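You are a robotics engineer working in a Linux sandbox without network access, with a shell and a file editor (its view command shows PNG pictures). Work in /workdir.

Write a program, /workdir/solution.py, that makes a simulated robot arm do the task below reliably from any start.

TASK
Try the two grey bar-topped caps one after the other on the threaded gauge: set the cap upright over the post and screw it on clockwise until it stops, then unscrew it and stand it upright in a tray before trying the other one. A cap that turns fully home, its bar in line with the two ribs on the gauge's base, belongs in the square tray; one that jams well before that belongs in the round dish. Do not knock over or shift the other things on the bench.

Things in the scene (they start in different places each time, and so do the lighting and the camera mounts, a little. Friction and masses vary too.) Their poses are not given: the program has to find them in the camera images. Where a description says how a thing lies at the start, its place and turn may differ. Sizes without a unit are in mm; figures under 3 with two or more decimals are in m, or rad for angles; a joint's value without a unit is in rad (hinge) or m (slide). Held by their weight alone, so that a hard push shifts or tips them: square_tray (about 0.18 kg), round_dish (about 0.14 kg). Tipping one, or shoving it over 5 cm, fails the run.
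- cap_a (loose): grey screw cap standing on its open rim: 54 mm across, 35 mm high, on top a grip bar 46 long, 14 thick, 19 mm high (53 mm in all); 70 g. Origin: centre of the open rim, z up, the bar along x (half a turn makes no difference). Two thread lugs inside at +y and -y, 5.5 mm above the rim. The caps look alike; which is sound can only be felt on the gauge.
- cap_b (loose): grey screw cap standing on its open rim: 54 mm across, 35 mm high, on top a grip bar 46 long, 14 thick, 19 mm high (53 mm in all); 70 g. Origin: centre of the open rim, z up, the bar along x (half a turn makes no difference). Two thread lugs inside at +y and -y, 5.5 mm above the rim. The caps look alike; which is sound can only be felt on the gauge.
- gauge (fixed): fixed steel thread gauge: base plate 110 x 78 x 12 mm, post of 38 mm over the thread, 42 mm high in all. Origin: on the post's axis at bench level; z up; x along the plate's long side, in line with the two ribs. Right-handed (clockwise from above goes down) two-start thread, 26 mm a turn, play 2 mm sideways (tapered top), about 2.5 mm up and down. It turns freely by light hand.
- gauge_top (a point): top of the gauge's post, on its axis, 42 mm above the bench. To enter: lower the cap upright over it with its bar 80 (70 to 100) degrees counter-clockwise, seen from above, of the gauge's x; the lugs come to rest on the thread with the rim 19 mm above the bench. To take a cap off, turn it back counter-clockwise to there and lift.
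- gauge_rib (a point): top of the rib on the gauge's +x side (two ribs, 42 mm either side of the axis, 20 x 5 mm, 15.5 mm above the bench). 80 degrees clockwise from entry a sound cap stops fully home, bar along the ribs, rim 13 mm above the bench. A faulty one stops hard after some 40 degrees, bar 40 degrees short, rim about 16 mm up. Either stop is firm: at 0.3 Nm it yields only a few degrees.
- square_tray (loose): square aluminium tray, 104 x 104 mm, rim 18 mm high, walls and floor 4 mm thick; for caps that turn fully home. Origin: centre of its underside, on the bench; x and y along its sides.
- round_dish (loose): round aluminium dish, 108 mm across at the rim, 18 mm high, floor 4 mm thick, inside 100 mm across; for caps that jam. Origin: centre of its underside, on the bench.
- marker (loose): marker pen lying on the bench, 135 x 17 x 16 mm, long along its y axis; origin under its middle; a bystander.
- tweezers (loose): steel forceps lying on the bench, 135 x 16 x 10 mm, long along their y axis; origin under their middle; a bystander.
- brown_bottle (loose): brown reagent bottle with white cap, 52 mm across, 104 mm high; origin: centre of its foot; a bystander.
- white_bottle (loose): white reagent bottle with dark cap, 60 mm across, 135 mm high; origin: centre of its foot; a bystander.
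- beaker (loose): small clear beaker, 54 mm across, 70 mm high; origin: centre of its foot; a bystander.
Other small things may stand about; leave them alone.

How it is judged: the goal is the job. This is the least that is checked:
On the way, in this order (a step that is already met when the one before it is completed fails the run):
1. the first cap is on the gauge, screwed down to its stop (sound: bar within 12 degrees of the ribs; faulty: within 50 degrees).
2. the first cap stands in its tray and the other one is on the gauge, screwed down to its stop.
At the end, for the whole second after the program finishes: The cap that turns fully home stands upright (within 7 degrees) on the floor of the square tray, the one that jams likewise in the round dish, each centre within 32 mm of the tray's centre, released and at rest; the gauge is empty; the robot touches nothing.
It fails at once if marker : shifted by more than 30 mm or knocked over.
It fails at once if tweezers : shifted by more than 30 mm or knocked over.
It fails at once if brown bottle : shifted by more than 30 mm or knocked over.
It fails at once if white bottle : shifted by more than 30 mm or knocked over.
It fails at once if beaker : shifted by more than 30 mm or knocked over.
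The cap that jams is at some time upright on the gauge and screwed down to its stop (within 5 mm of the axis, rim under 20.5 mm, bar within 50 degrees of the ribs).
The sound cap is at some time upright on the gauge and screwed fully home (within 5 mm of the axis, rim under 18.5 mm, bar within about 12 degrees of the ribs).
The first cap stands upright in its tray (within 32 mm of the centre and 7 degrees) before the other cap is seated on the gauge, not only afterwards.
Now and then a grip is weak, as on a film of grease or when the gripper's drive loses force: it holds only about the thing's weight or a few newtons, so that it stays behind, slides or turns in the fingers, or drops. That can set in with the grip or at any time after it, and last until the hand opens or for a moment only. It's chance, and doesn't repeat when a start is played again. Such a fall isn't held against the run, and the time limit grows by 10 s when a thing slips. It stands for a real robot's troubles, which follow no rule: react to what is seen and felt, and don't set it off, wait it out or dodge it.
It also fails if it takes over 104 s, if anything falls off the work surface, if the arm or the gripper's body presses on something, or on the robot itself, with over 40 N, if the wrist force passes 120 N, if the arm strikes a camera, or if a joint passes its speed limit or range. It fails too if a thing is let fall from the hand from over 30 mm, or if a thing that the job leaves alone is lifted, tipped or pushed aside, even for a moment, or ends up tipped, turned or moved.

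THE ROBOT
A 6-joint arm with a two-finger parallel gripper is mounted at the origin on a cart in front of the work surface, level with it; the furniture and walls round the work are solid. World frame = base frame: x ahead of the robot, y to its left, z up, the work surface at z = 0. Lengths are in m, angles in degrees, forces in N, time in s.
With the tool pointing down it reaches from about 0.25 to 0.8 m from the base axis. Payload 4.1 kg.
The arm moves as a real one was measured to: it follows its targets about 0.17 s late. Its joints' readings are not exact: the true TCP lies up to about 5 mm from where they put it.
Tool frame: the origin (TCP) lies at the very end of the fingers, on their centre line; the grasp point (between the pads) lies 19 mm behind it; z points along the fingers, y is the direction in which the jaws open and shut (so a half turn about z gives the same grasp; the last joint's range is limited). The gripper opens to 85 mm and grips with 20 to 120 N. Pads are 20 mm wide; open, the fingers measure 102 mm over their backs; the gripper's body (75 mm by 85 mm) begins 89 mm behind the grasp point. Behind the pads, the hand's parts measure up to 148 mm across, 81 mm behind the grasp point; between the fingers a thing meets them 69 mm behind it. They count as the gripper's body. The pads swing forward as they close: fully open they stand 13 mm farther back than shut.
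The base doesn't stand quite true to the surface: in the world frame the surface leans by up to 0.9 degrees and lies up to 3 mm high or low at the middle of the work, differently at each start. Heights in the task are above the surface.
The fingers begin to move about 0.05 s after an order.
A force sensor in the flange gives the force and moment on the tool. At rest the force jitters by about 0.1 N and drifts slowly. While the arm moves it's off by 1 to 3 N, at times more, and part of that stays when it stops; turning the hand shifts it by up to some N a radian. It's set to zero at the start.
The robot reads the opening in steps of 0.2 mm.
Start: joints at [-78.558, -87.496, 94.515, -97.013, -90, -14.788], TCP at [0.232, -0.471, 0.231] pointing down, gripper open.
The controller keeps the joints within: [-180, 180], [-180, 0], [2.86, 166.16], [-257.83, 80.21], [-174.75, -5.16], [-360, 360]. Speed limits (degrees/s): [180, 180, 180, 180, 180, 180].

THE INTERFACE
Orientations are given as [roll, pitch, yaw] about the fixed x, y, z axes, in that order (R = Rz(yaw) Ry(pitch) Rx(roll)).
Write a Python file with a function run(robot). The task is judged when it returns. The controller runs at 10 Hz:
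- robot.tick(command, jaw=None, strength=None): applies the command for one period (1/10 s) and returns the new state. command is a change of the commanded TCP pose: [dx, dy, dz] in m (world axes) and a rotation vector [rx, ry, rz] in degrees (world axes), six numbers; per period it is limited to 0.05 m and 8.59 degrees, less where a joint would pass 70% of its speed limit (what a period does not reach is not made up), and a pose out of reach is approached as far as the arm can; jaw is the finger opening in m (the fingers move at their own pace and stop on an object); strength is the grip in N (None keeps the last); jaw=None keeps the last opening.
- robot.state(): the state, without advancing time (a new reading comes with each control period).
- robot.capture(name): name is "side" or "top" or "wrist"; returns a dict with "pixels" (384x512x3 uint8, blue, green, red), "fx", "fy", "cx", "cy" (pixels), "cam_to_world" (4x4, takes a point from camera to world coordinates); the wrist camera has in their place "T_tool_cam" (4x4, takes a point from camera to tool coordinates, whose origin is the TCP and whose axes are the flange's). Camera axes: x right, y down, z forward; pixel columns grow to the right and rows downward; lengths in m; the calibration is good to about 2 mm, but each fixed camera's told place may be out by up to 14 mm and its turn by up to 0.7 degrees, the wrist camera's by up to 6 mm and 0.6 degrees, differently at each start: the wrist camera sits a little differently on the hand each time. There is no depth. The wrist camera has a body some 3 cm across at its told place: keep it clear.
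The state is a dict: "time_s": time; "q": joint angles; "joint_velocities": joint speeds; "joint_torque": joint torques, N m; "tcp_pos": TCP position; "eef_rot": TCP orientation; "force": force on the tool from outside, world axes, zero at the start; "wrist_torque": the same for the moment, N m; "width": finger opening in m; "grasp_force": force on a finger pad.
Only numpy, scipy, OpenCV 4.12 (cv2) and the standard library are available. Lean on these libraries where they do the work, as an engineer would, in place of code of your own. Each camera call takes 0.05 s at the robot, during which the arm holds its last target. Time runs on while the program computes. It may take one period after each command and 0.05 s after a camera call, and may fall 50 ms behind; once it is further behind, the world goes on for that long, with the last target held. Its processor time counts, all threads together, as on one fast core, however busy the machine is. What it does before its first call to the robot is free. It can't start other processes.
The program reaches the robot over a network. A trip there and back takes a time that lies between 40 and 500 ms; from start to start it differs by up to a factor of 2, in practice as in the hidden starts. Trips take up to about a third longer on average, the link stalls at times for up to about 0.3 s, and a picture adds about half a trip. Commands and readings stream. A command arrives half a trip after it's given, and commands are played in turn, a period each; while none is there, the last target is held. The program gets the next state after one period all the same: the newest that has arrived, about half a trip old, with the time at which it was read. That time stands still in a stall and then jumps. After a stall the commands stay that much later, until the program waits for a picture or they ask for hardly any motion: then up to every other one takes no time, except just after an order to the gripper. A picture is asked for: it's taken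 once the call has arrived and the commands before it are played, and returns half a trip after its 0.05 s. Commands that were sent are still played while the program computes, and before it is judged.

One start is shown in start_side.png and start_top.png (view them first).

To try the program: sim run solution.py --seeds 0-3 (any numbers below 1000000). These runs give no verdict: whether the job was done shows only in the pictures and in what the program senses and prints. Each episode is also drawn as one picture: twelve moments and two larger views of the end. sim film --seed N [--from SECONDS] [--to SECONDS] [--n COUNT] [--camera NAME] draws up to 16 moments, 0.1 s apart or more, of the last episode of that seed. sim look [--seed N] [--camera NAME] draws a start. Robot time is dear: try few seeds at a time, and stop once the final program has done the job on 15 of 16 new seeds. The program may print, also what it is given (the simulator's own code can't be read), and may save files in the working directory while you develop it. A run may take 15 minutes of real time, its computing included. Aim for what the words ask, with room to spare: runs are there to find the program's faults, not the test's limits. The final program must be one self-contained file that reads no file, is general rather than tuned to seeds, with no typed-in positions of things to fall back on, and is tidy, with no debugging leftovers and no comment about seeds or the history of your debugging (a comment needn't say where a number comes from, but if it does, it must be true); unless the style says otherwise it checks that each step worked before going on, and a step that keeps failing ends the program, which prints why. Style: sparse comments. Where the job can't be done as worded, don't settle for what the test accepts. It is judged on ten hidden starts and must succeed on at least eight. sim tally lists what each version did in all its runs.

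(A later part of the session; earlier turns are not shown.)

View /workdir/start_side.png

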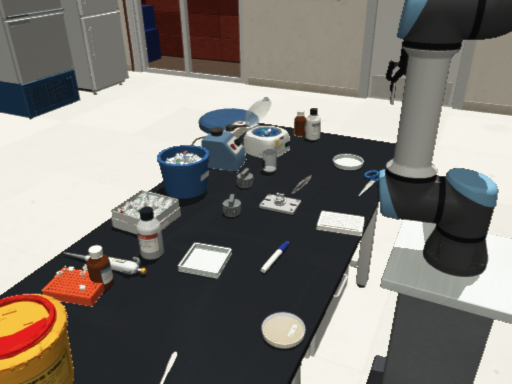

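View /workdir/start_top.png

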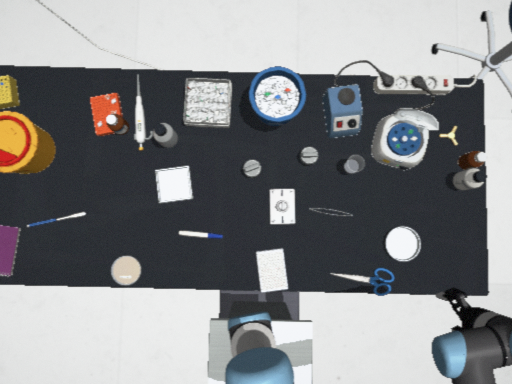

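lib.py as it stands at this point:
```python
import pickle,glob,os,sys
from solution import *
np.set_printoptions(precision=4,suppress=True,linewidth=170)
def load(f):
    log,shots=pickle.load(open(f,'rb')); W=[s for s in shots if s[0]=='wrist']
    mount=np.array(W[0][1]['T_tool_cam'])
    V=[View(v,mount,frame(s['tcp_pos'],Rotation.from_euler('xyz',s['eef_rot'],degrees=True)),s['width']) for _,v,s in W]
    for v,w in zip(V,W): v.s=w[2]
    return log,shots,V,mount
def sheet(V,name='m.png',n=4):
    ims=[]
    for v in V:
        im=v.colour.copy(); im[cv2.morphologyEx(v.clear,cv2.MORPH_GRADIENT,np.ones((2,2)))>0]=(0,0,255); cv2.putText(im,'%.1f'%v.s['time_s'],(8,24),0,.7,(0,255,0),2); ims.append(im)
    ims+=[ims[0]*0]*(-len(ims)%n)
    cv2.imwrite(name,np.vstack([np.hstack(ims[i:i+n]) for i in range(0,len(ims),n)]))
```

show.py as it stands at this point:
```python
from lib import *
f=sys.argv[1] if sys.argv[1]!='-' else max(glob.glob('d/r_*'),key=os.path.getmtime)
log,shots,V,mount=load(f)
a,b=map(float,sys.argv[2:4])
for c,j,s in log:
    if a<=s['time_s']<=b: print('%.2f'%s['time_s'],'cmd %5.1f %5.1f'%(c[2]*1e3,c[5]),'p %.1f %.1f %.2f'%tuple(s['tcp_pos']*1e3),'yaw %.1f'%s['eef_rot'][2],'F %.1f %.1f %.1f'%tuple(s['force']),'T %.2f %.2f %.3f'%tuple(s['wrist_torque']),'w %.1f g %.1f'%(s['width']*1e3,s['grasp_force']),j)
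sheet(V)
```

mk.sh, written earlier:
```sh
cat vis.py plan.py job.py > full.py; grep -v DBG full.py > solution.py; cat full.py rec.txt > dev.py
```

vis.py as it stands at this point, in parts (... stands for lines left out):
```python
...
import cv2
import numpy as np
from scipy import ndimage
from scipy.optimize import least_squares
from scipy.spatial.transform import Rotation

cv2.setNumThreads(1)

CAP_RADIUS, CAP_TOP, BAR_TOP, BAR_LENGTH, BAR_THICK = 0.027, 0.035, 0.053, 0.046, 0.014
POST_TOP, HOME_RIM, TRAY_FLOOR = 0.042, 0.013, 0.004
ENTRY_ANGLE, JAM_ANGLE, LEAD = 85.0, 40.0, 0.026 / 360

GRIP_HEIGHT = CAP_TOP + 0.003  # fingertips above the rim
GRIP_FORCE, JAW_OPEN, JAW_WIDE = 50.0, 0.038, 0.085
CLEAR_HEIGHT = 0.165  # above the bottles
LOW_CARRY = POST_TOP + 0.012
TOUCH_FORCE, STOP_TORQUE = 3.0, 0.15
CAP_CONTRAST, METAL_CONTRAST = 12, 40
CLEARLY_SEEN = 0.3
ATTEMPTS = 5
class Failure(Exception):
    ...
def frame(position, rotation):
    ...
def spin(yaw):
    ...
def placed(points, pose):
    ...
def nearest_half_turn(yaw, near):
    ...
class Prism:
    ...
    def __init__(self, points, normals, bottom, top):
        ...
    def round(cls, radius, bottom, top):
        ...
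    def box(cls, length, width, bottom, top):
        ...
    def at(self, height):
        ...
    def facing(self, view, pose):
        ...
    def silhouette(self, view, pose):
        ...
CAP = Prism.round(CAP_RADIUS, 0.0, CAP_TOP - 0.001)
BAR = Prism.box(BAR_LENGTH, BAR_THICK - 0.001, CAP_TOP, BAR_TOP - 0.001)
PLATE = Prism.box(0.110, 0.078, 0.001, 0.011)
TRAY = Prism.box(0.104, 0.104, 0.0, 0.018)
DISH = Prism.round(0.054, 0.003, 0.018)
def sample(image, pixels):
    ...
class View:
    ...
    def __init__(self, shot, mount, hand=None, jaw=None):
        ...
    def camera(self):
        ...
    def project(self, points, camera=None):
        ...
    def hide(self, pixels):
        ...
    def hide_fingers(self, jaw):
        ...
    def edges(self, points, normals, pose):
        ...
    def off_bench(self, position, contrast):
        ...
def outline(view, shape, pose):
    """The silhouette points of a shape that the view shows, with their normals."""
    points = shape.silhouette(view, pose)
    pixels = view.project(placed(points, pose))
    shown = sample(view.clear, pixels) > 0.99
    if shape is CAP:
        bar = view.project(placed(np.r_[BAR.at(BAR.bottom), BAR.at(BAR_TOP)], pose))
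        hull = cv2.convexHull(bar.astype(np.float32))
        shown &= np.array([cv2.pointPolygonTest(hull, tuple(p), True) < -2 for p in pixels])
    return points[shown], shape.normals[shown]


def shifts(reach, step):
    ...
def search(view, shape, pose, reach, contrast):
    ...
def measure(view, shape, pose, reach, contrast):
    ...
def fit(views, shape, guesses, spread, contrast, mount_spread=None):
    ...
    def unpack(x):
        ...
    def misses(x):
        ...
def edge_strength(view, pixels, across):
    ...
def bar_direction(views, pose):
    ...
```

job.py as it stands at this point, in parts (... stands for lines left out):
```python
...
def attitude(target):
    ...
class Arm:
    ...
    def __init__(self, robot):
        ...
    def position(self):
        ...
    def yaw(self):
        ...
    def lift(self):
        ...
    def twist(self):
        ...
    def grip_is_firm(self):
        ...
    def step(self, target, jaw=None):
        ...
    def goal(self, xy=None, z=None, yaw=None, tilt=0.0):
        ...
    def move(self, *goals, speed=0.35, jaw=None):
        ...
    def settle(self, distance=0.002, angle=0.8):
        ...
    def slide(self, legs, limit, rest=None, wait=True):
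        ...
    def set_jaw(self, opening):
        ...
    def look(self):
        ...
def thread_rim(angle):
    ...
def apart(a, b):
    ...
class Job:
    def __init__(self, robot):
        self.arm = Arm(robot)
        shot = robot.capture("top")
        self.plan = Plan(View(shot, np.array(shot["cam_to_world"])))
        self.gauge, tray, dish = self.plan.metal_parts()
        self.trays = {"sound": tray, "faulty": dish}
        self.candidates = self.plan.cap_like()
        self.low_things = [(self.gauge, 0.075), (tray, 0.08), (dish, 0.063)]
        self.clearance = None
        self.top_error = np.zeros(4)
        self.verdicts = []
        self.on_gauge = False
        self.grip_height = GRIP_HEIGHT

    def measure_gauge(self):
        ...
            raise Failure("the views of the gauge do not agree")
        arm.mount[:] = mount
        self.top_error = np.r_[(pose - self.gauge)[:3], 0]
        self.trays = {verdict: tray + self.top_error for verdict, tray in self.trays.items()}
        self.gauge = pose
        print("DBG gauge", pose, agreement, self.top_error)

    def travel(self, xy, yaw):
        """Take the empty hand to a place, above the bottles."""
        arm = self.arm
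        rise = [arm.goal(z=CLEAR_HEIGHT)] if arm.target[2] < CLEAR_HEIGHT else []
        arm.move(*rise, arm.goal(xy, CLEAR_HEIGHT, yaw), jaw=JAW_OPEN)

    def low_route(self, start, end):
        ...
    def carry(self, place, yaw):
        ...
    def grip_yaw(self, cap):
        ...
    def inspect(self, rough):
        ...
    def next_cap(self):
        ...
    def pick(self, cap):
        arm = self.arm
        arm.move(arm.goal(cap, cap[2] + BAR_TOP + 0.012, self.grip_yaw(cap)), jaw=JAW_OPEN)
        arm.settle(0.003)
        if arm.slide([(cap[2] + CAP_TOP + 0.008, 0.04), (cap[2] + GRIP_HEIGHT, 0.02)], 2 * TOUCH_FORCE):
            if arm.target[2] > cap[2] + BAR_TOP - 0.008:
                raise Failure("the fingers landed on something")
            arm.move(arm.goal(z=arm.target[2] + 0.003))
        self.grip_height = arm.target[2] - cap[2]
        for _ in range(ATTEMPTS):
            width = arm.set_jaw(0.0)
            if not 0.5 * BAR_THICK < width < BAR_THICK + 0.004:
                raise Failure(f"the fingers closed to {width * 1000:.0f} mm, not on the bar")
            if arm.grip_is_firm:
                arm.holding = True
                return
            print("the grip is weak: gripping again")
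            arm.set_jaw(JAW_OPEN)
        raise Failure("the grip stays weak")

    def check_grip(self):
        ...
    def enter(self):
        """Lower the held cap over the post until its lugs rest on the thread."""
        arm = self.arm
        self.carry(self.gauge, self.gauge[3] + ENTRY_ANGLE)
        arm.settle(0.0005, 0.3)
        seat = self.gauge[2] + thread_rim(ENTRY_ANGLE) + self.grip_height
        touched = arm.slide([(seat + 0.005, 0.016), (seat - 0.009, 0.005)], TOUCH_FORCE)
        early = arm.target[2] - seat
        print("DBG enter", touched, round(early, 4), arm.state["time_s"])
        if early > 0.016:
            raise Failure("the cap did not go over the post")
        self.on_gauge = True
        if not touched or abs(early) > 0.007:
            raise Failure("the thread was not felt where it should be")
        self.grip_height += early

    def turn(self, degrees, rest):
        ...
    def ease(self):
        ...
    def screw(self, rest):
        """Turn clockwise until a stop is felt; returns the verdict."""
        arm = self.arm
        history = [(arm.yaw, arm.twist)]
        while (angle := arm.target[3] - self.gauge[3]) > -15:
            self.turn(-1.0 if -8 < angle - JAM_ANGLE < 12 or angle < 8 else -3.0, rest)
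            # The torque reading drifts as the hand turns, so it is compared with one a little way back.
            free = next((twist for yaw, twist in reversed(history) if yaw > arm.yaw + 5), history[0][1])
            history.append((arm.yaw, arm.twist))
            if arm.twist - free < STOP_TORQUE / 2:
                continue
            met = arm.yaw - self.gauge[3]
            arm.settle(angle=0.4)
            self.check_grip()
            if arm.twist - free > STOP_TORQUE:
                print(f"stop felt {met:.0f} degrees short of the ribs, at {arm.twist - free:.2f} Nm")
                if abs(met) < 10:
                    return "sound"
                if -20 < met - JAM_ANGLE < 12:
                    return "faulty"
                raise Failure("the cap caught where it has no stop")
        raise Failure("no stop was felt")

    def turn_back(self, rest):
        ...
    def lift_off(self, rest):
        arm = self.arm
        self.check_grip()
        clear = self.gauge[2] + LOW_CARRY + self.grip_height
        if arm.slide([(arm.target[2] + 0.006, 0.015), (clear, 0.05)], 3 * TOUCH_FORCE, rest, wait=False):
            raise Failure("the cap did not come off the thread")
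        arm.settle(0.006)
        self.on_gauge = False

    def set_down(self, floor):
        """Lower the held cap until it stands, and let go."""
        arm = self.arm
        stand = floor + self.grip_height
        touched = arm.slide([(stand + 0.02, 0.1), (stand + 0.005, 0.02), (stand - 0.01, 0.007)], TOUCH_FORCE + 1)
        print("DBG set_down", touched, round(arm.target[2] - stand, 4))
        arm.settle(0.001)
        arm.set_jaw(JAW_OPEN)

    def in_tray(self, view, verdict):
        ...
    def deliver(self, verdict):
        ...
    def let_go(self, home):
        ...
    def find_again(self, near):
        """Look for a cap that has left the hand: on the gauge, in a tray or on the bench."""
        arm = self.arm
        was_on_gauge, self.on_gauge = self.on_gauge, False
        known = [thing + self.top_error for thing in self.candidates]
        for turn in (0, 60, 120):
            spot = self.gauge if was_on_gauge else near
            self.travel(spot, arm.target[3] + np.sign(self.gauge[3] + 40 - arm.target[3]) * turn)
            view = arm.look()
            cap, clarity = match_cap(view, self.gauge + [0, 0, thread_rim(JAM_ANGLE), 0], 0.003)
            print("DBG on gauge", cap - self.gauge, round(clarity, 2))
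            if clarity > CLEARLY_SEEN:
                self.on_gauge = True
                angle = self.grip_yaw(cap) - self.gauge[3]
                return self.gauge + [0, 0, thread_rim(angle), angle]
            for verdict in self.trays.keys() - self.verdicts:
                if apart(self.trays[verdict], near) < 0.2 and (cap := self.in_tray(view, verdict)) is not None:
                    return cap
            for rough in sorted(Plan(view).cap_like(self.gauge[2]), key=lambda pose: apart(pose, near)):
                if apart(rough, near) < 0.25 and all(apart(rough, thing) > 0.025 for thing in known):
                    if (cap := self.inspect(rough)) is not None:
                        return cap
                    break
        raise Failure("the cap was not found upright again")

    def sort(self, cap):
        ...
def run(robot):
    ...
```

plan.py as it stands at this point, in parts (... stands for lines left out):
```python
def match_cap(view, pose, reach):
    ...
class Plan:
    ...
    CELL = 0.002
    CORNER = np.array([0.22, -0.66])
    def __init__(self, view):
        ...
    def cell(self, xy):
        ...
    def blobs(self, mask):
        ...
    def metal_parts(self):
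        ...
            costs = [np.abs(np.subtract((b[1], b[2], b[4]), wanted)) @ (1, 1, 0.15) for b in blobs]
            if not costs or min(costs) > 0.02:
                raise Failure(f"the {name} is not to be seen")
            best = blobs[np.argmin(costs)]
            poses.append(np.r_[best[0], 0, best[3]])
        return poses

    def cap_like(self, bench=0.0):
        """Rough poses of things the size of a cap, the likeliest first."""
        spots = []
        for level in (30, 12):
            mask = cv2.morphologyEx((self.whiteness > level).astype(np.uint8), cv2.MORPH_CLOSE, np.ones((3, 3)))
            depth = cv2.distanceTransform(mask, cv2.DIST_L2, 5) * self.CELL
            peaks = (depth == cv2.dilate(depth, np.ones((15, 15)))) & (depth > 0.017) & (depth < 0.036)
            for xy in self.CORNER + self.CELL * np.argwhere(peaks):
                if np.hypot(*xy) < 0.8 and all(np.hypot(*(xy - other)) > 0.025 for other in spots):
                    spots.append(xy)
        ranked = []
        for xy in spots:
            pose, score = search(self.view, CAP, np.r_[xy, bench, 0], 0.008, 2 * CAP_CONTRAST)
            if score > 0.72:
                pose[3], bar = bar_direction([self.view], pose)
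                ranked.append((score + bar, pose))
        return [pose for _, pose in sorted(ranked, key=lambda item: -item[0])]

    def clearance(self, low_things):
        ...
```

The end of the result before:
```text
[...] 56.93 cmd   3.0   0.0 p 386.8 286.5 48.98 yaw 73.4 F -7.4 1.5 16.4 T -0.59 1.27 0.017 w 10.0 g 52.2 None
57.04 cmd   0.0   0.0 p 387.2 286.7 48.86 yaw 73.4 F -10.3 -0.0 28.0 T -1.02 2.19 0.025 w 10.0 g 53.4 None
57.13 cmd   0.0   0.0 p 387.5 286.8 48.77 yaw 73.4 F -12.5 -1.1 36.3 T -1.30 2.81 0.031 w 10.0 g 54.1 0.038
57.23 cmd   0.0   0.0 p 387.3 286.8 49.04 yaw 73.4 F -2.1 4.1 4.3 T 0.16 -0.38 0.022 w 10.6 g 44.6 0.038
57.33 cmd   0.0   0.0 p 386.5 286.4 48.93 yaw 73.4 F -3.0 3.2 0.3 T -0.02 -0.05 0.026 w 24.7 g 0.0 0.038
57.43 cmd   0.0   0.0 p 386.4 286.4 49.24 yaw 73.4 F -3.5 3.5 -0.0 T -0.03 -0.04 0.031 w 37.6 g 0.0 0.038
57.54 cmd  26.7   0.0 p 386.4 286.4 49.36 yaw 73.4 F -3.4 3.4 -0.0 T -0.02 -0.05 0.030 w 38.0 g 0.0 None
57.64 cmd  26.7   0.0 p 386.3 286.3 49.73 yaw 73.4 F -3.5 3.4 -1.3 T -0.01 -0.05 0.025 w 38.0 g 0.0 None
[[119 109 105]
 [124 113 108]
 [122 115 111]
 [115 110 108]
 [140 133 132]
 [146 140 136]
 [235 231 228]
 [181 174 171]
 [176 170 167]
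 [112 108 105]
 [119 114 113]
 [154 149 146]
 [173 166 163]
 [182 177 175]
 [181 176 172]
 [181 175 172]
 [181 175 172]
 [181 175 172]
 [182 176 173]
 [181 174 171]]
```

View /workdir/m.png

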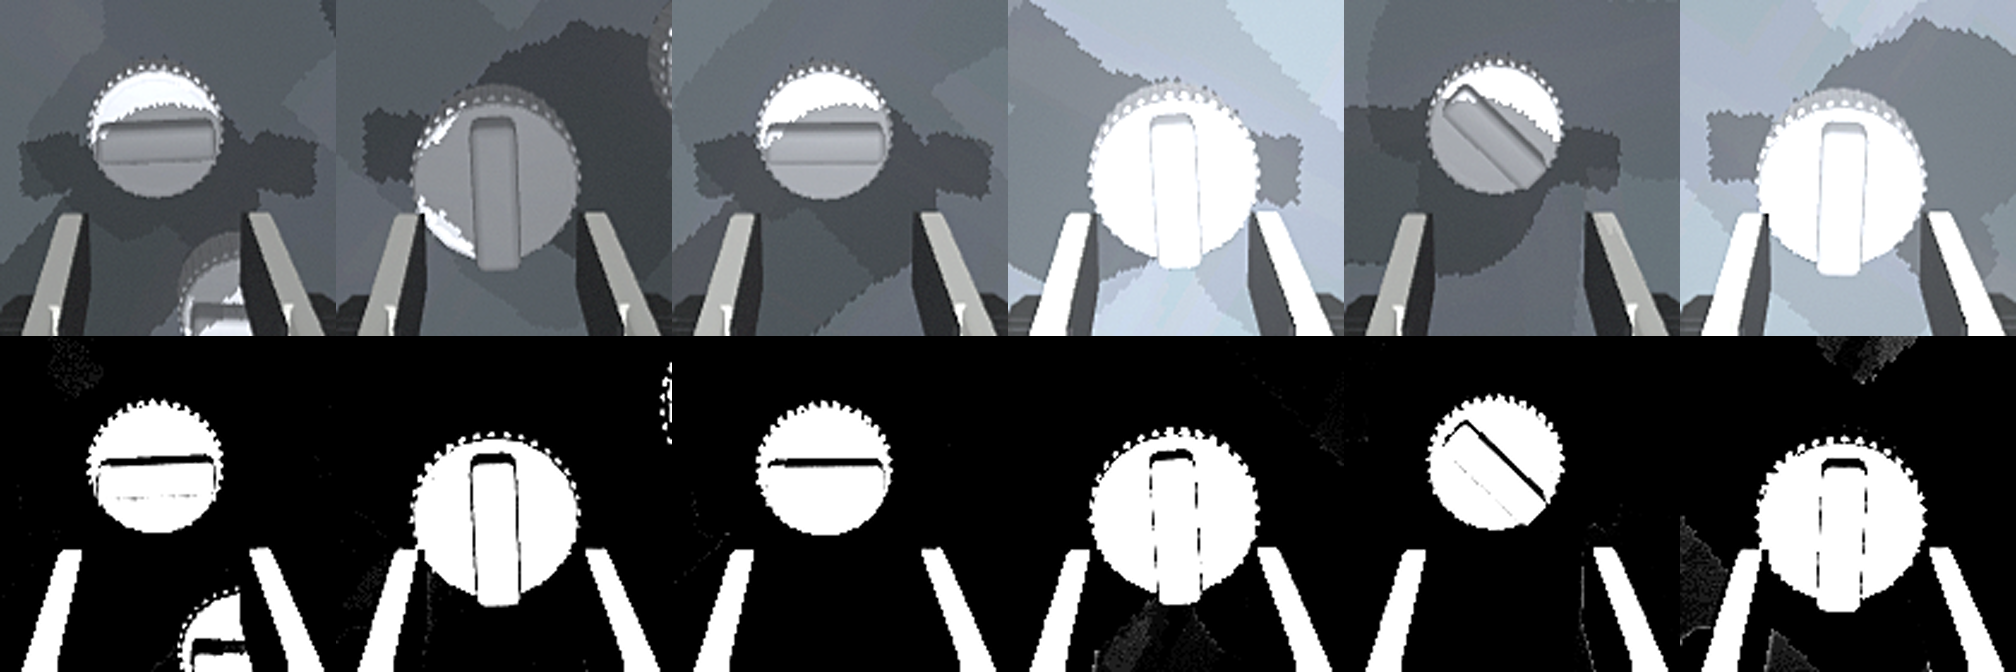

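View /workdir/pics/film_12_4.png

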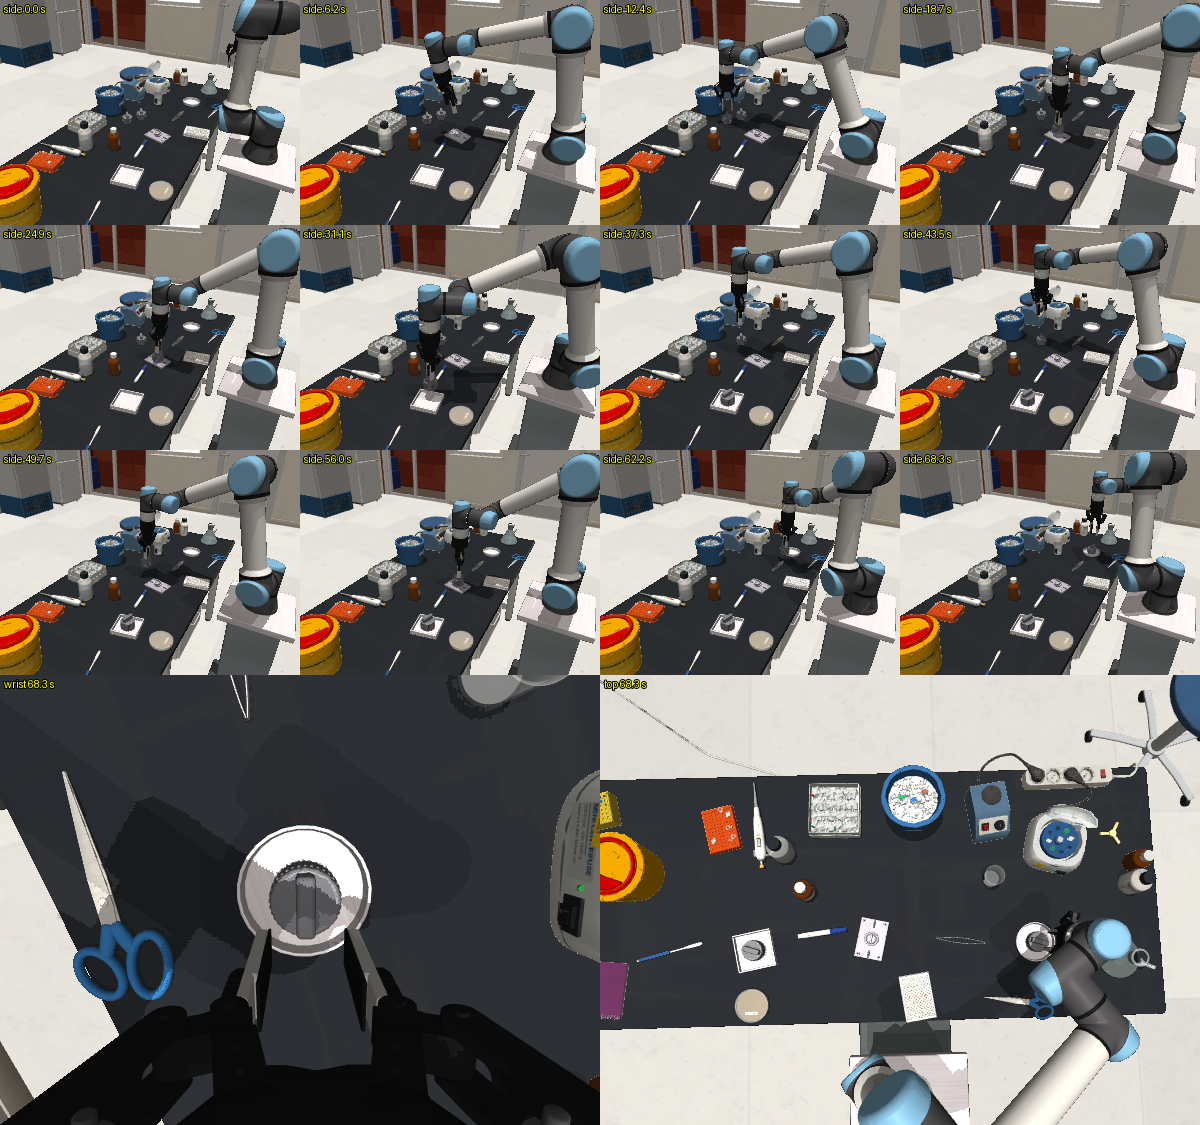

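```bash
cd /workdir; python3 - <<'E'
s=open('vis.py').read()
s=s.replace('''    if shape is CAP:
''','''    if shape is CAP:
        # The side wall can be as dark as the bench, so only the top edge is used, where the bar leaves it free.
        shown &= np.linalg.norm(pixels - view.project(placed(CAP.at(CAP.top), pose)), axis=1) < 1e-6
''').replace("np.linalg.norm(pixels - view.project(placed(CAP.at(CAP.top), pose)), axis=1) < 1e-6","np.abs(np.sum((pixels - top) * across, axis=1)) < 1.5").replace("        shown &= np.abs(np.sum((pixels - top)","        top, across = view.edges(CAP.at(CAP.top), CAP.normals, pose)\n        shown &= np.abs(np.sum((pixels - top)")
open('vis.py','w').write(s)
s=open('job.py').read()
s=s.replace("[(seat + 0.005, 0.016), (seat - 0.009, 0.005)]","[(seat + 0.007, 0.016), (seat - 0.008, 0.005)]").replace("abs(early) > 0.007","early > 0.009")
s=s.replace("(stand - 0.01, 0.007)], TOUCH_FORCE + 1)","(stand - 0.01, 0.005)], TOUCH_FORCE)")
open('job.py','w').write(s)
E
sh mk.sh; cat > t6.py <<'E'
from lib import *
for f,L in (('78454197',[(4,.5775,-.1651,105),(8,.6907,.0515,159)]),('80090645',[(4,.53,-.1947,120),(8,.566,.0738,45)]),('81758216',[(4,.7177,.0374,84),(9,.6256,-.1543,150)]),('82932990',[(4,.6745,.0373,126),(8,.632,-.04,123),(11,.632,-.04,123)])):
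    log,shots,V,mount=load('d/r_%s.pkl'%f)
    g=Plan(View(shots[0][1],np.array(shots[0][1]['cam_to_world']))).metal_parts()[0]
    G=[fit([v],PLATE,[search(v,PLATE,g,.04,40)[0]],(.01,.01,.005,5),40)[0] for v in V[:4]]
    g,m,_=fit(V[:4],PLATE,G,(.01,.01,.01,2),40,[0.002] * 3 + [0.15] * 3); mount[:]=m
    for i,x,y,a in L:
        vs=V[i:i+2]; p=np.array([x,y,g[2],a]); gs=[search(v,CAP,p,.008,12)[0] for v in vs]
        r,_,ag=fit(vs,CAP,gs,(.01,.01,.002,1e-3),12); d=(r-p)[:3]@spin(a)*1e3
        print(f,d.round(1),'z %.4f'%r[2],round(ag,2),[len(outline(v,CAP,r)[0]) for v in vs], [((fit([v],CAP,[q],(.01,.01,.002,1e-3),12)[0]-p)[:3]@spin(a)*1e3).round(1) for v,q in zip(vs,gs)])
E
python3 t6.py
```

```text
78454197 [ 0.2  0.2 -1. ] z 0.0017 0.97 [43, 27] [array([0.3, 1.5, 4.4]), array([1.9, 0. , 3.8])]
78454197 [-0.1  0.  -1.3] z 0.0014 1.0 [40, 26] [array([-0.5, -1.2,  3.2]), array([-1.4,  0.2,  2.7])]
80090645 [-0.1 -0.  -1. ] z -0.0005 0.97 [41, 23] [array([-0.2, -0.6,  1.7]), array([1.5, 0.1, 2.9])]
80090645 [0.1 0.  3.3] z 0.0038 0.95 [43, 20] [array([0.2, 0.2, 3.5]), array([0.7, 0. , 5. ])]
81758216 [0.  0.3 2.4] z 0.0022 0.97 [43, 24] [array([-0.1, -0. ,  2.9]), array([1.1, 0.5, 4.6])]
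81758216 [ 0.  -0.1 -0.6] z -0.0007 1.0 [41, 24] [array([ 0.4, -0.7,  2.9]), array([-1.4, -0.4,  3.5])]
82932990 [ 0.1 -0.2  0.4] z 0.0056 0.91 [44, 31] [array([-0.2, -0.5, -0.9]), array([ 1.7,  0.1, -3.2])]
82932990 [0.2 0.1 0.3] z 0.0055 0.95 [44, 31] [array([0.3, 0.1, 0.1]), array([-0.2,  0.2, -0.8])]
82932990 [0.7 0.1 1.6] z 0.0068 0.85 [43, 28] [array([ 0.2,  0.1, -1.5]), array([ 1.9,  0.7, -1.9])]
```

```bash
cd /workdir; sed -i 's/GRIP_HEIGHT = CAP_TOP + 0.003/GRIP_HEIGHT = CAP_TOP + 0.005/' vis.py; sed -i 's/(seat + 0.007, 0.016), (seat - 0.008, 0.005)/(seat + 0.006, 0.016), (seat - 0.009, 0.005)/' job.py; sh mk.sh
cat > inj.txt <<'E'

# dev only: opens the jaws for a moment to imitate a lost grip
_cnt={}; _armed=[None]; _seq=[]
def _wrap(name):
    f=getattr(Job,name)
    def g(self,*a,**k):
        key=(name,len(self.verdicts))
        if key in INJ: _armed[0]=INJ.pop(key)
        return f(self,*a,**k)
    setattr(Job,name,g)
for _n in ('enter','lift_off','deliver','set_down','screw'): _wrap(_n)
_step=Arm.step
def _st(self,target,jaw=None):
    if _armed[0] is not None:
        _armed[0]-=1
        if _armed[0]<0: _armed[0]=None; _seq.extend([.022,.022,.022,0.0]); print('INJECT',self.state['time_s'],target)
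    if _seq: jaw=_seq.pop(0)
    _step(self,target,jaw)
Arm.step=_st
E
cat > inj.sh <<'E'
(cat full.py; echo "INJ=$2"; cat inj.txt rec.txt) > devi.py; sim run devi.py --seeds $1
E
sh inj.sh 5 "{('enter',0):0,('lift_off',1):0}"; sh inj.sh 6 "{('enter',0):10,('deliver',1):6}"; sh inj.sh 7 "{('enter',0):24,('set_down',1):0}"
```

```text
seed 5: ran (69.85 s, 0.35 s of it while the program computed)
  peaks (forces smoothed over 0.04 s; joint_speed as a share of its limit): {'wrist_N': 19.04, 'joint_speed': 0.45}
  printed:
    DBG gauge [ 0.4576  0.095   0.0036 -0.7925] 0.9972826086956522 [ 0.0026 -0.001   0.0036  0.    ]
    DBG inspect [  0.4986   0.207    0.0036 105.    ] 0.69 0.59
    DBG inspect2 [ 0.4986  0.2058  0.0043 99.    ] 0.82 0.59
    DBG carry 0.098 [0.4781 0.1504] 14.5667
    INJECT 14.5667 [ 0.4986  0.2058  0.0621 99.      0.    ]
    the cap slipped out of the fingers (15.3 s)
    DBG on gauge [0.003  0.002  0.0159 0.7925] 0.0
    DBG in_tray faulty [ 0.001 -0.024  0.004 48.   ] 0.1
    DBG inspect [ 0.498   0.206   0.0036 99.    ] 0.74 0.77
    DBG inspect2 [ 0.4983  0.2053  0.0038 99.    ] 0.87 0.72
    DBG carry 0.098 [0.478  0.1502] 23.225
    DBG enter True -0.0015 28.7167
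    stop felt 38 degrees short of the ribs, at 0.38 Nm
    DBG carry 0.096 [0.5234 0.1963] 35.0083
    DBG tray [-0.0006  0.0011  0.0025  0.0157] 1.0
    DBG set_down True 0.0015
    DBG in_tray faulty [  0.001    0.       0.004  128.9843] 0.5
    the faulty cap stands in its tray (41.1 s)
    DBG inspect [  0.5526   0.015    0.0036 114.    ] 0.74 0.59
    DBG inspect2 [  0.5517   0.0152   0.0018 111.    ] 0.76 0.62
    DBG carry 0.098 [0.5046 0.0551] 47.0667
    DBG enter True -0.001 52.6667
    stop felt -3 degrees short of the ribs, at 0.88 Nm
    INJECT 61.4833 [ 0.4576  0.095   0.0641 84.2075  0.    ]
    DBG carry 0.097 [ 0.45   -0.0455] 62.8833
    DBG tray [ 0.001  -0.0046 -0.0024  0.6974] 1.0
    DBG set_down True 0.0075
    DBG in_tray sound [-0.001  -0.001   0.004  -9.6846] 0.62
    the sound cap stands in its tray (68.4 s)
    d/r_83692429.pkl
seed 5 drawn, picture: /workdir/pics/film_13_5.png
1 run
seed 6: ran (23.78 s, 0.3 s of it while the program computed)
  peaks (forces smoothed over 0.04 s; joint_speed as a share of its limit): {'wrist_N': 4.6, 'joint_speed': 0.45}
  printed:
    DBG gauge [0.4598 0.0913 0.0059 4.8053] 1.0 [0.003  0.0034 0.0059 0.    ]
    DBG inspect [ 0.595  -0.1606  0.0059 57.    ] 0.9 0.8
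    DBG inspect2 [ 0.5947 -0.1598  0.0036 57.    ] 0.96 0.71
    DBG carry 0.1 [ 0.5272 -0.0342] 14.3583
    INJECT 15.3667 [ 0.5272 -0.0342  0.0999 73.4026  0.    ]
    the cap slipped out of the fingers (16.3 s)
    DBG on gauge [ 0.003  -0.001   0.0159 55.1947] 0.07
    DBG on gauge [  0.003    0.003    0.0159 172.1947] 0.15
    DBG on gauge [0.003  0.003  0.0159 4.1947] 0.14
    stopped: the cap was not found upright again
    d/r_86436513.pkl
seed 6 drawn, picture: /workdir/pics/film_14_6.png
1 run
seed 7: ran (63.3 s, 0.26 s of it while the program computed)
  peaks (forces smoothed over 0.04 s; joint_speed as a share of its limit): {'wrist_N': 17.77, 'joint_speed': 0.44}
  printed:
    DBG gauge [ 0.5522  0.0279  0.0044 -3.6408] 0.9972826086956522 [-0.0005 -0.002   0.0044  0.    ]
    DBG inspect [  0.6475   0.194    0.0044 117.    ] 0.65 0.43
    DBG inspect2 [  0.6502   0.1946   0.0063 111.    ] 0.88 0.55
    DBG carry 0.098 [0.6012 0.1112] 15.2167
    INJECT 17.625 [ 0.5522  0.0279  0.0908 81.3592  0.    ]
    the cap slipped out of the fingers (18.3 s)
    DBG on gauge [ 0.      0.002   0.0159 33.6408] 0.4
    stop felt -2 degrees short of the ribs, at 0.31 Nm
    DBG carry 0.098 [0.5464 0.1507] 33.7
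    DBG tray [0.0012 0.0007 0.0012 0.1036] 1.0
    DBG set_down True 0.0054
    DBG in_tray sound [  0.      -0.001    0.004  159.0077] 0.51
    the sound cap stands in its tray (38.9 s)
    DBG inspect [  0.6635  -0.106    0.0044 111.    ] 0.75 0.59
    DBG inspect2 [  0.6648  -0.1055   0.003  111.    ] 0.9 0.61
    DBG carry 0.098 [ 0.6085 -0.0388] 45.5333
    DBG enter True 0.0017 50.6333
    stop felt 38 degrees short of the ribs, at 0.38 Nm
    DBG carry 0.1 [ 0.5063 -0.1236] 57.1333
    DBG tray [-0.0041 -0.0009 -0.0002 10.2455] 1.0204081632653061
    INJECT 59.4917 [ 0.4564 -0.2759  0.0926 81.3592  0.    ]
    the cap slipped out of the fingers (60.2 s)
    DBG on gauge [-0.003  -0.003   0.0159  3.6408] 0.0
    DBG in_tray faulty [  0.021   -0.008    0.004  115.7545] 0.47
    the faulty cap stands in its tray (61.9 s)
    d/r_80543540.pkl
seed 7 drawn, picture: /workdir/pics/film_15_7.png
1 run
```

```bash
cd /workdir; python3 show.py d/r_86436513.pkl 15 16.5; cp m.png m0.png; python3 - <<'E'
from lib import *
V=load('d/r_80543540.pkl')[2]; W=load('d/r_83692429.pkl')[2]; sheet([V[6],V[-1],W[4],W[5]],'m1.png')
E
python3 show.py d/r_83692429.pkl 59.3 60.8
```

View /workdir/m0.png

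View /workdir/m1.png

```text
15.06 cmd   0.0   2.3 p 594.6 -159.7 85.67 yaw 57.0 F -8.8 -7.1 -1.1 T -0.20 0.26 -0.363 w 10.2 g 51.0 None
15.17 cmd   0.0   2.3 p 594.4 -159.1 94.11 yaw 57.1 F -8.1 -8.2 -0.6 T -0.42 0.13 -0.383 w 10.2 g 51.0 None
15.26 cmd   0.0   2.3 p 590.4 -151.6 97.77 yaw 58.1 F -7.8 -7.5 -1.4 T -0.33 0.18 -0.370 w 10.2 g 51.0 None
15.37 cmd   0.0   2.3 p 581.9 -135.6 99.26 yaw 60.1 F -8.1 -7.3 -0.4 T -0.27 0.21 -0.356 w 10.2 g 51.0 None
15.46 cmd   0.0   2.3 p 573.6 -120.0 99.69 yaw 62.2 F -9.3 -7.9 -0.9 T -0.24 0.24 -0.382 w 10.2 g 51.0 0.022
15.55 cmd   0.0   2.3 p 565.0 -103.9 99.86 yaw 64.3 F -8.4 -7.6 -1.8 T -0.22 0.24 -0.391 w 10.2 g 51.0 0.022
15.66 cmd   0.0   2.3 p 554.6 -84.5 99.91 yaw 66.8 F -8.3 -7.5 -0.5 T -0.26 0.25 -0.402 w 10.2 g 51.0 0.022
15.76 cmd   0.0   2.3 p 545.0 -66.6 99.91 yaw 69.1 F -8.5 -8.5 -1.3 T -0.23 0.26 -0.409 w 12.5 g 20.4 0.0
15.86 cmd   0.0   2.3 p 535.5 -48.7 99.99 yaw 71.5 F -7.9 -9.1 -0.2 T -0.26 0.21 -0.405 w 22.0 g 0.0 None
15.96 cmd   0.0   2.3 p 525.8 -30.8 100.00 yaw 73.8 F -8.2 -9.0 0.1 T -0.26 0.22 -0.419 w 22.0 g 0.0 None
16.04 cmd   0.0   2.3 p 517.8 -15.8 99.99 yaw 75.8 F -8.9 -8.9 0.7 T -0.25 0.23 -0.437 w 21.4 g 0.0 None
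16.15 cmd   0.0   1.6 p 507.4 3.6 99.98 yaw 78.3 F -8.7 -9.1 0.4 T -0.28 0.22 -0.422 w 6.1 g 0.0 None
16.26 cmd   0.0   0.8 p 496.9 23.1 99.96 yaw 80.9 F -6.5 -9.8 -0.2 T -0.29 0.19 -0.417 w 0.0 g 0.0 None
16.36 cmd   0.0   0.0 p 487.3 41.0 99.94 yaw 83.2 F -7.5 -9.6 -0.0 T -0.28 0.20 -0.421 w 0.0 g 0.0 0.038
16.47 cmd   0.0   0.0 p 477.0 60.2 99.94 yaw 85.7 F -7.1 -9.0 -0.5 T -0.23 0.24 -0.429 w 0.0 g 0.0 0.038
59.38 cmd   0.5   5.0 p 457.7 95.2 56.13 yaw -8.7 F -5.1 -2.5 7.7 T 0.08 0.99 1.048 w 10.0 g 55.3 None
59.47 cmd   0.5   5.0 p 457.7 95.2 56.16 yaw -7.4 F -3.3 -2.0 2.7 T 0.21 0.40 0.765 w 10.0 g 52.5 None
59.57 cmd   0.4   5.0 p 457.5 95.2 56.26 yaw -3.8 F -2.2 -1.4 -1.5 T 0.35 0.00 0.207 w 10.0 g 50.6 None
59.68 cmd   0.4   5.0 p 457.5 95.1 56.73 yaw 1.5 F -2.9 -3.6 -0.3 T -0.19 0.16 0.179 w 10.0 g 50.7 None
59.77 cmd   0.4   5.0 p 457.5 95.0 57.15 yaw 5.9 F -3.0 -4.1 -0.7 T -0.22 0.15 0.185 w 10.0 g 50.7 None
59.88 cmd   0.4   5.0 p 457.6 95.0 57.59 yaw 11.3 F -2.4 -4.7 -0.8 T -0.25 0.15 0.195 w 10.0 g 50.7 None
59.97 cmd   0.4   5.0 p 457.5 95.0 57.89 yaw 15.4 F -2.6 -4.6 -0.4 T -0.26 0.15 0.200 w 10.0 g 50.7 None
60.08 cmd   0.4   5.0 p 457.5 95.0 58.31 yaw 21.3 F -2.9 -4.9 -1.5 T -0.29 0.14 0.229 w 10.0 g 50.6 None
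60.17 cmd   0.4   5.0 p 457.5 95.0 58.64 yaw 25.9 F -1.9 -5.5 -1.1 T -0.31 0.13 0.239 w 10.0 g 50.6 None
60.27 cmd   0.4   5.0 p 457.5 95.0 58.99 yaw 30.4 F -2.8 -5.8 0.0 T -0.33 0.18 0.265 w 10.0 g 50.6 None
60.38 cmd   0.4   5.0 p 457.5 95.0 59.41 yaw 36.3 F -2.0 -6.9 -1.1 T -0.38 0.11 0.278 w 10.0 g 50.6 None
60.48 cmd   0.4   5.0 p 457.5 95.0 59.73 yaw 40.9 F -1.6 -6.5 -0.9 T -0.40 0.10 0.283 w 10.0 g 50.6 None
60.58 cmd   0.4   5.0 p 457.5 95.0 60.10 yaw 45.9 F -2.2 -6.3 -1.2 T -0.40 0.08 0.285 w 10.0 g 50.6 None
60.67 cmd   0.4   5.0 p 457.5 95.0 60.46 yaw 50.9 F -0.3 -7.1 -1.2 T -0.42 0.03 0.286 w 10.0 g 50.6 None
60.71 cmd   0.4   5.0 p 457.5 95.0 60.58 yaw 52.5 F -1.3 -7.0 -1.0 T -0.43 0.06 0.289 w 10.0 g 50.6 None
```

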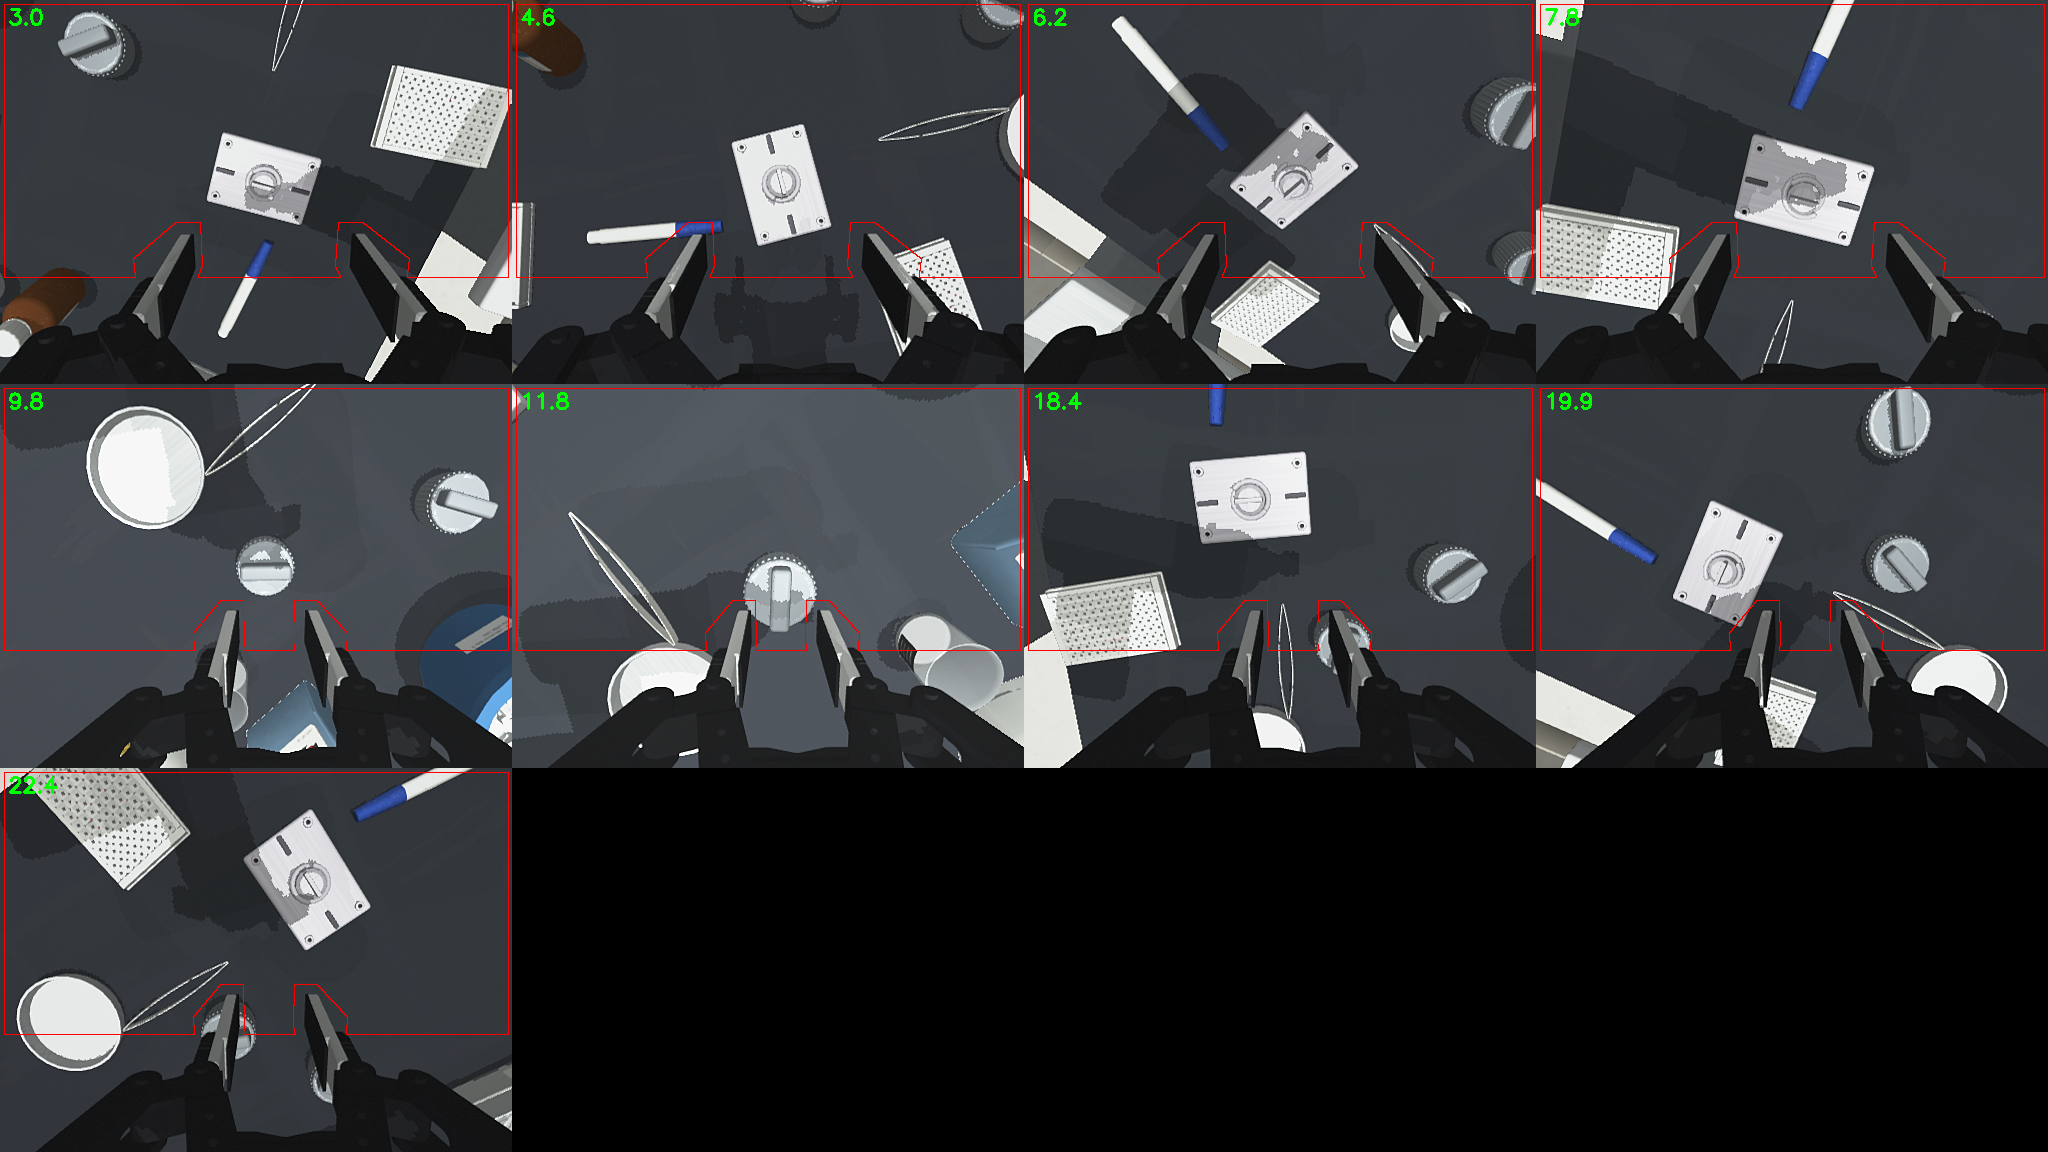

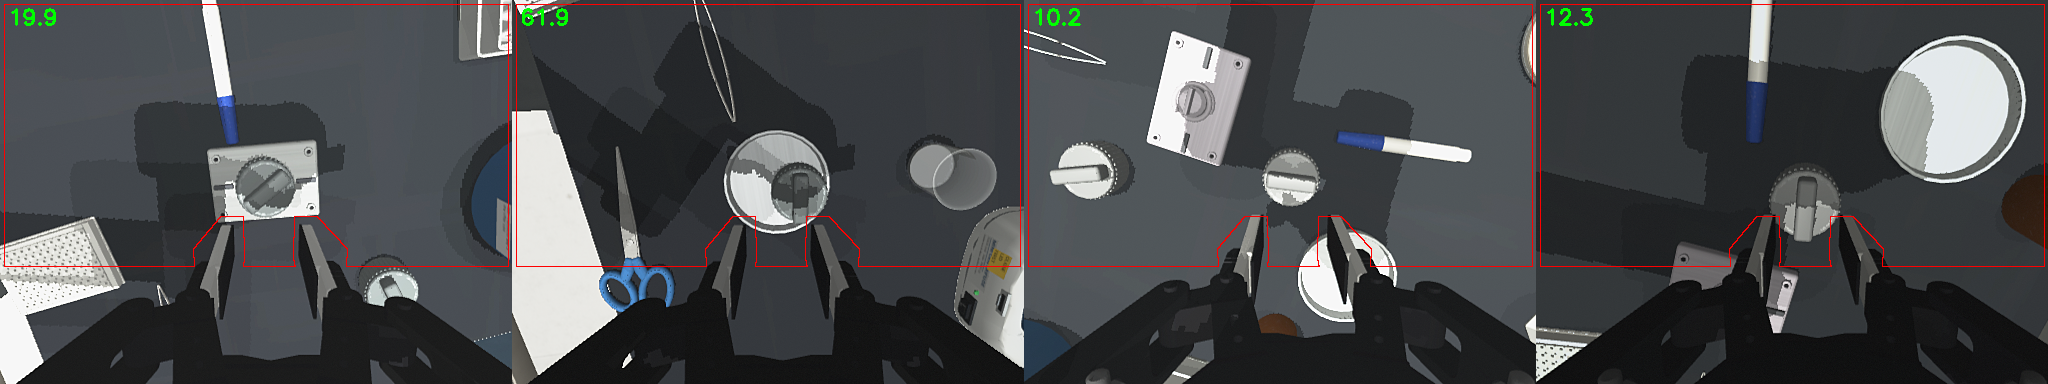

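```bash
cd /workdir; python3 - <<'E'
s=open('plan.py').read()
s=s.replace("def cap_like(self, bench=0.0):","def cap_like(self, bench, least_score):").replace("if score > 0.72:","if score > least_score:")
open('plan.py','w').write(s)
s=open('job.py').read()
s=s.replace("self.plan.cap_like()","self.plan.cap_like(0.0, 0.72)").replace("Plan(view).cap_like(self.gauge[2])","Plan(view).cap_like(self.gauge[2], 0.4)")
s=s.replace('''            self.turn(-1.0 if -8 < angle - JAM_ANGLE < 12 or angle < 8 else -3.0, rest)
''','''            to_stop = min(abs(angle + 2 - JAM_ANGLE), angle + 2)
            self.turn(-np.clip(to_stop / 5, 0.6, 3.0), rest)
''')
s=s.replace('''    def travel(self, xy, yaw):''','''    def travel(self, xy, yaw, jaw=JAW_OPEN):''').replace("CLEAR_HEIGHT, yaw), jaw=JAW_OPEN)","CLEAR_HEIGHT, yaw))\n        arm.step(arm.target, jaw)")
s=s.replace('''            spot = self.gauge if was_on_gauge else near
            self.travel(spot, arm.target[3] + np.sign(self.gauge[3] + 40 - arm.target[3]) * turn)
''','''            yaw = arm.target[3] + np.sign(self.gauge[3] + ENTRY_ANGLE / 2 - arm.target[3]) * turn
            self.travel(near - spin(yaw) @ [0.04, 0, 0], yaw, JAW_WIDE)
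''').replace("        was_on_gauge, self.on_gauge = self.on_gauge, False\n","        self.on_gauge = False\n")
s=s.replace("< 0.028:","< 0.012:")
s=s.replace('''        arm.move(arm.goal(cap, cap[2] + BAR_TOP + 0.012, self.grip_yaw(cap)), jaw=JAW_OPEN)
''','''        above = [arm.goal(cap, yaw=self.grip_yaw(cap))] if apart(arm.target, cap) > 0.01 else []
        arm.move(*above, arm.goal(cap, cap[2] + BAR_TOP + 0.012, self.grip_yaw(cap)), jaw=JAW_OPEN)
''')
open('job.py','w').write(s)
E
sh mk.sh; python3 - <<'E'
from lib import *
log,shots,V,mount=load('d/r_86436513.pkl')
for v in V[6:]:
    print([(p,search(v,CAP,p,.002,24)[1]) for p in Plan(v).cap_like(.005,.3)])
E
sh inj.sh 6 "{('enter',0):10,('deliver',1):5}"; sh inj.sh 8 "{('lift_off',0):5,('deliver',1):1}";
```

```text
[]
[(array([ 0.548, -0.058,  0.005, 72.   ]), np.float32(0.5873022)), (array([ 0.652,  0.016,  0.005, 42.   ]), np.float32(0.55073464))]
[]
seed 6: ran (90.27 s, 0.38 s of it while the program computed)
  peaks (forces smoothed over 0.04 s; joint_speed as a share of its limit): {'wrist_N': 20.12, 'joint_speed': 0.46}
  printed:
    DBG gauge [0.4598 0.0913 0.0059 4.8053] 1.0 [0.003  0.0034 0.0059 0.    ]
    DBG inspect [ 0.595  -0.1606  0.0059 57.    ] 0.91 0.76
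    DBG inspect2 [ 0.5947 -0.1598  0.0035 57.    ] 0.94 0.69
    DBG carry 0.1 [ 0.5272 -0.0343] 14.3583
    INJECT 15.3667 [ 0.5272 -0.0343  0.0999 73.4026  0.    ]
    the cap slipped out of the fingers (16.3 s)
    DBG on gauge [  0.001    0.003    0.0159 118.1947] 0.1
    DBG inspect [ 0.542  -0.056   0.0059 66.    ] 0.84 0.71
    DBG inspect2 [ 0.5421 -0.0554  0.0039 66.    ] 0.96 0.69
    DBG carry 0.1 [0.5009 0.0179] 24.5917
    DBG enter True -0.0049 31.0917
    the grip gave way on the gauge (31.7 s)
    DBG on gauge [ 0.002   0.003   0.0159 61.1947] 0.4
    stop felt -5 degrees short of the ribs, at 0.15 Nm
    DBG carry 0.1 [0.4519 0.2496] 48.6917
    DBG tray [0.0032 0.0011 0.0009 0.7433] 1.0
    DBG set_down True 0.0086
    DBG in_tray sound [0.001  0.004  0.004  9.8763] 0.59
    the sound cap stands in its tray (54.4 s)
    DBG inspect [ 0.651   0.0174  0.0059 39.    ] 0.89 0.7
    DBG inspect2 [ 0.6513  0.0173  0.004  36.    ] 0.97 0.64
    DBG carry 0.1 [0.5555 0.0543] 60.775
    DBG enter True -0.0005 66.675
    stop felt 38 degrees short of the ribs, at 0.36 Nm
    DBG carry 0.099 [ 0.4599 -0.0517] 73.4667
    INJECT 73.975 [ 0.4599 -0.0517  0.0994 89.8053  0.    ]
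    the cap slipped out of the fingers (74.7 s)
    DBG on gauge [-0.003  -0.003   0.0159 -4.8053] 0.0
    DBG in_tray faulty [ -0.018  -0.001   0.004 -42.   ] 0.03
    DBG inspect [  0.428   -0.036    0.0059 102.    ] 0.91 0.61
    DBG inspect2 [  0.4279  -0.0366   0.0039 105.    ] 1.0 0.66
    DBG carry 0.1 [ 0.4439 -0.1156] 82.2167
    DBG tray [-0.0031 -0.0013 -0.0002  2.5537] 1.0
    DBG set_down True -0.0017
    DBG in_tray faulty [ 0.      0.      0.004  54.4463] 0.7
    the faulty cap stands in its tray (88.9 s)
    d/r_86436513.pkl
seed 6 drawn, picture: /workdir/pics/film_16_6.png
1 run
seed 8: ran (73.78 s, 0.37 s of it while the program computed)
  peaks (forces smoothed over 0.04 s; joint_speed as a share of its limit): {'wrist_N': 19.84, 'joint_speed': 0.45}
  printed:
    DBG gauge [ 0.5501 -0.0965  0.0025 25.7603] 1.0 [0.002  0.0036 0.0025 0.    ]
    DBG inspect [ 0.682   0.1856  0.0025 93.    ] 0.79 0.64
    DBG inspect2 [ 0.6806  0.185   0.0009 90.    ] 0.97 0.63
    DBG carry 0.097 [0.579  0.0611] 15.1167
    DBG enter True -0.0013 21.65
    stop felt -2 degrees short of the ribs, at 0.43 Nm
    INJECT 31.2417 [  0.5501  -0.0965   0.0719 110.7603   0.    ]
    the cap slipped out of the fingers (31.9 s)
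    DBG on gauge [-0.002  -0.001   0.0159 64.2397] 0.4
    DBG carry 0.097 [0.4969 0.1323] 39.4667
    DBG tray [-0.0012  0.0024  0.0013  0.3054] 1.0
    DBG set_down True 0.0044
    DBG in_tray sound [ 0.002  -0.003   0.004  26.3103] 0.58
    the sound cap stands in its tray (46.0 s)
    DBG inspect [ 0.672   0.0136  0.0025 78.    ] 0.83 0.67
    DBG inspect2 [ 0.6711  0.013   0.0011 81.    ] 1.0 0.65
    DBG carry 0.097 [ 0.6106 -0.0418] 52.9833
    DBG enter True -0.0013 58.825
    stop felt 39 degrees short of the ribs, at 0.31 Nm
    DBG carry 0.095 [ 0.5166 -0.267 ] 65.25
    INJECT 65.3417 [  0.5405  -0.1452   0.0953 110.7603   0.    ]
    the cap slipped out of the fingers (66.1 s)
    DBG on gauge [-0.003  -0.003   0.0159 40.2397] 0.0
    DBG on gauge [-0.003  -0.002   0.0159  1.2397] 0.09
    DBG on gauge [ 0.003   0.003   0.0159 -1.7603] 0.13
    stopped: the cap was not found upright again
    d/r_83054409.pkl
seed 8 drawn, picture: /workdir/pics/film_17_8.png
1 run
```

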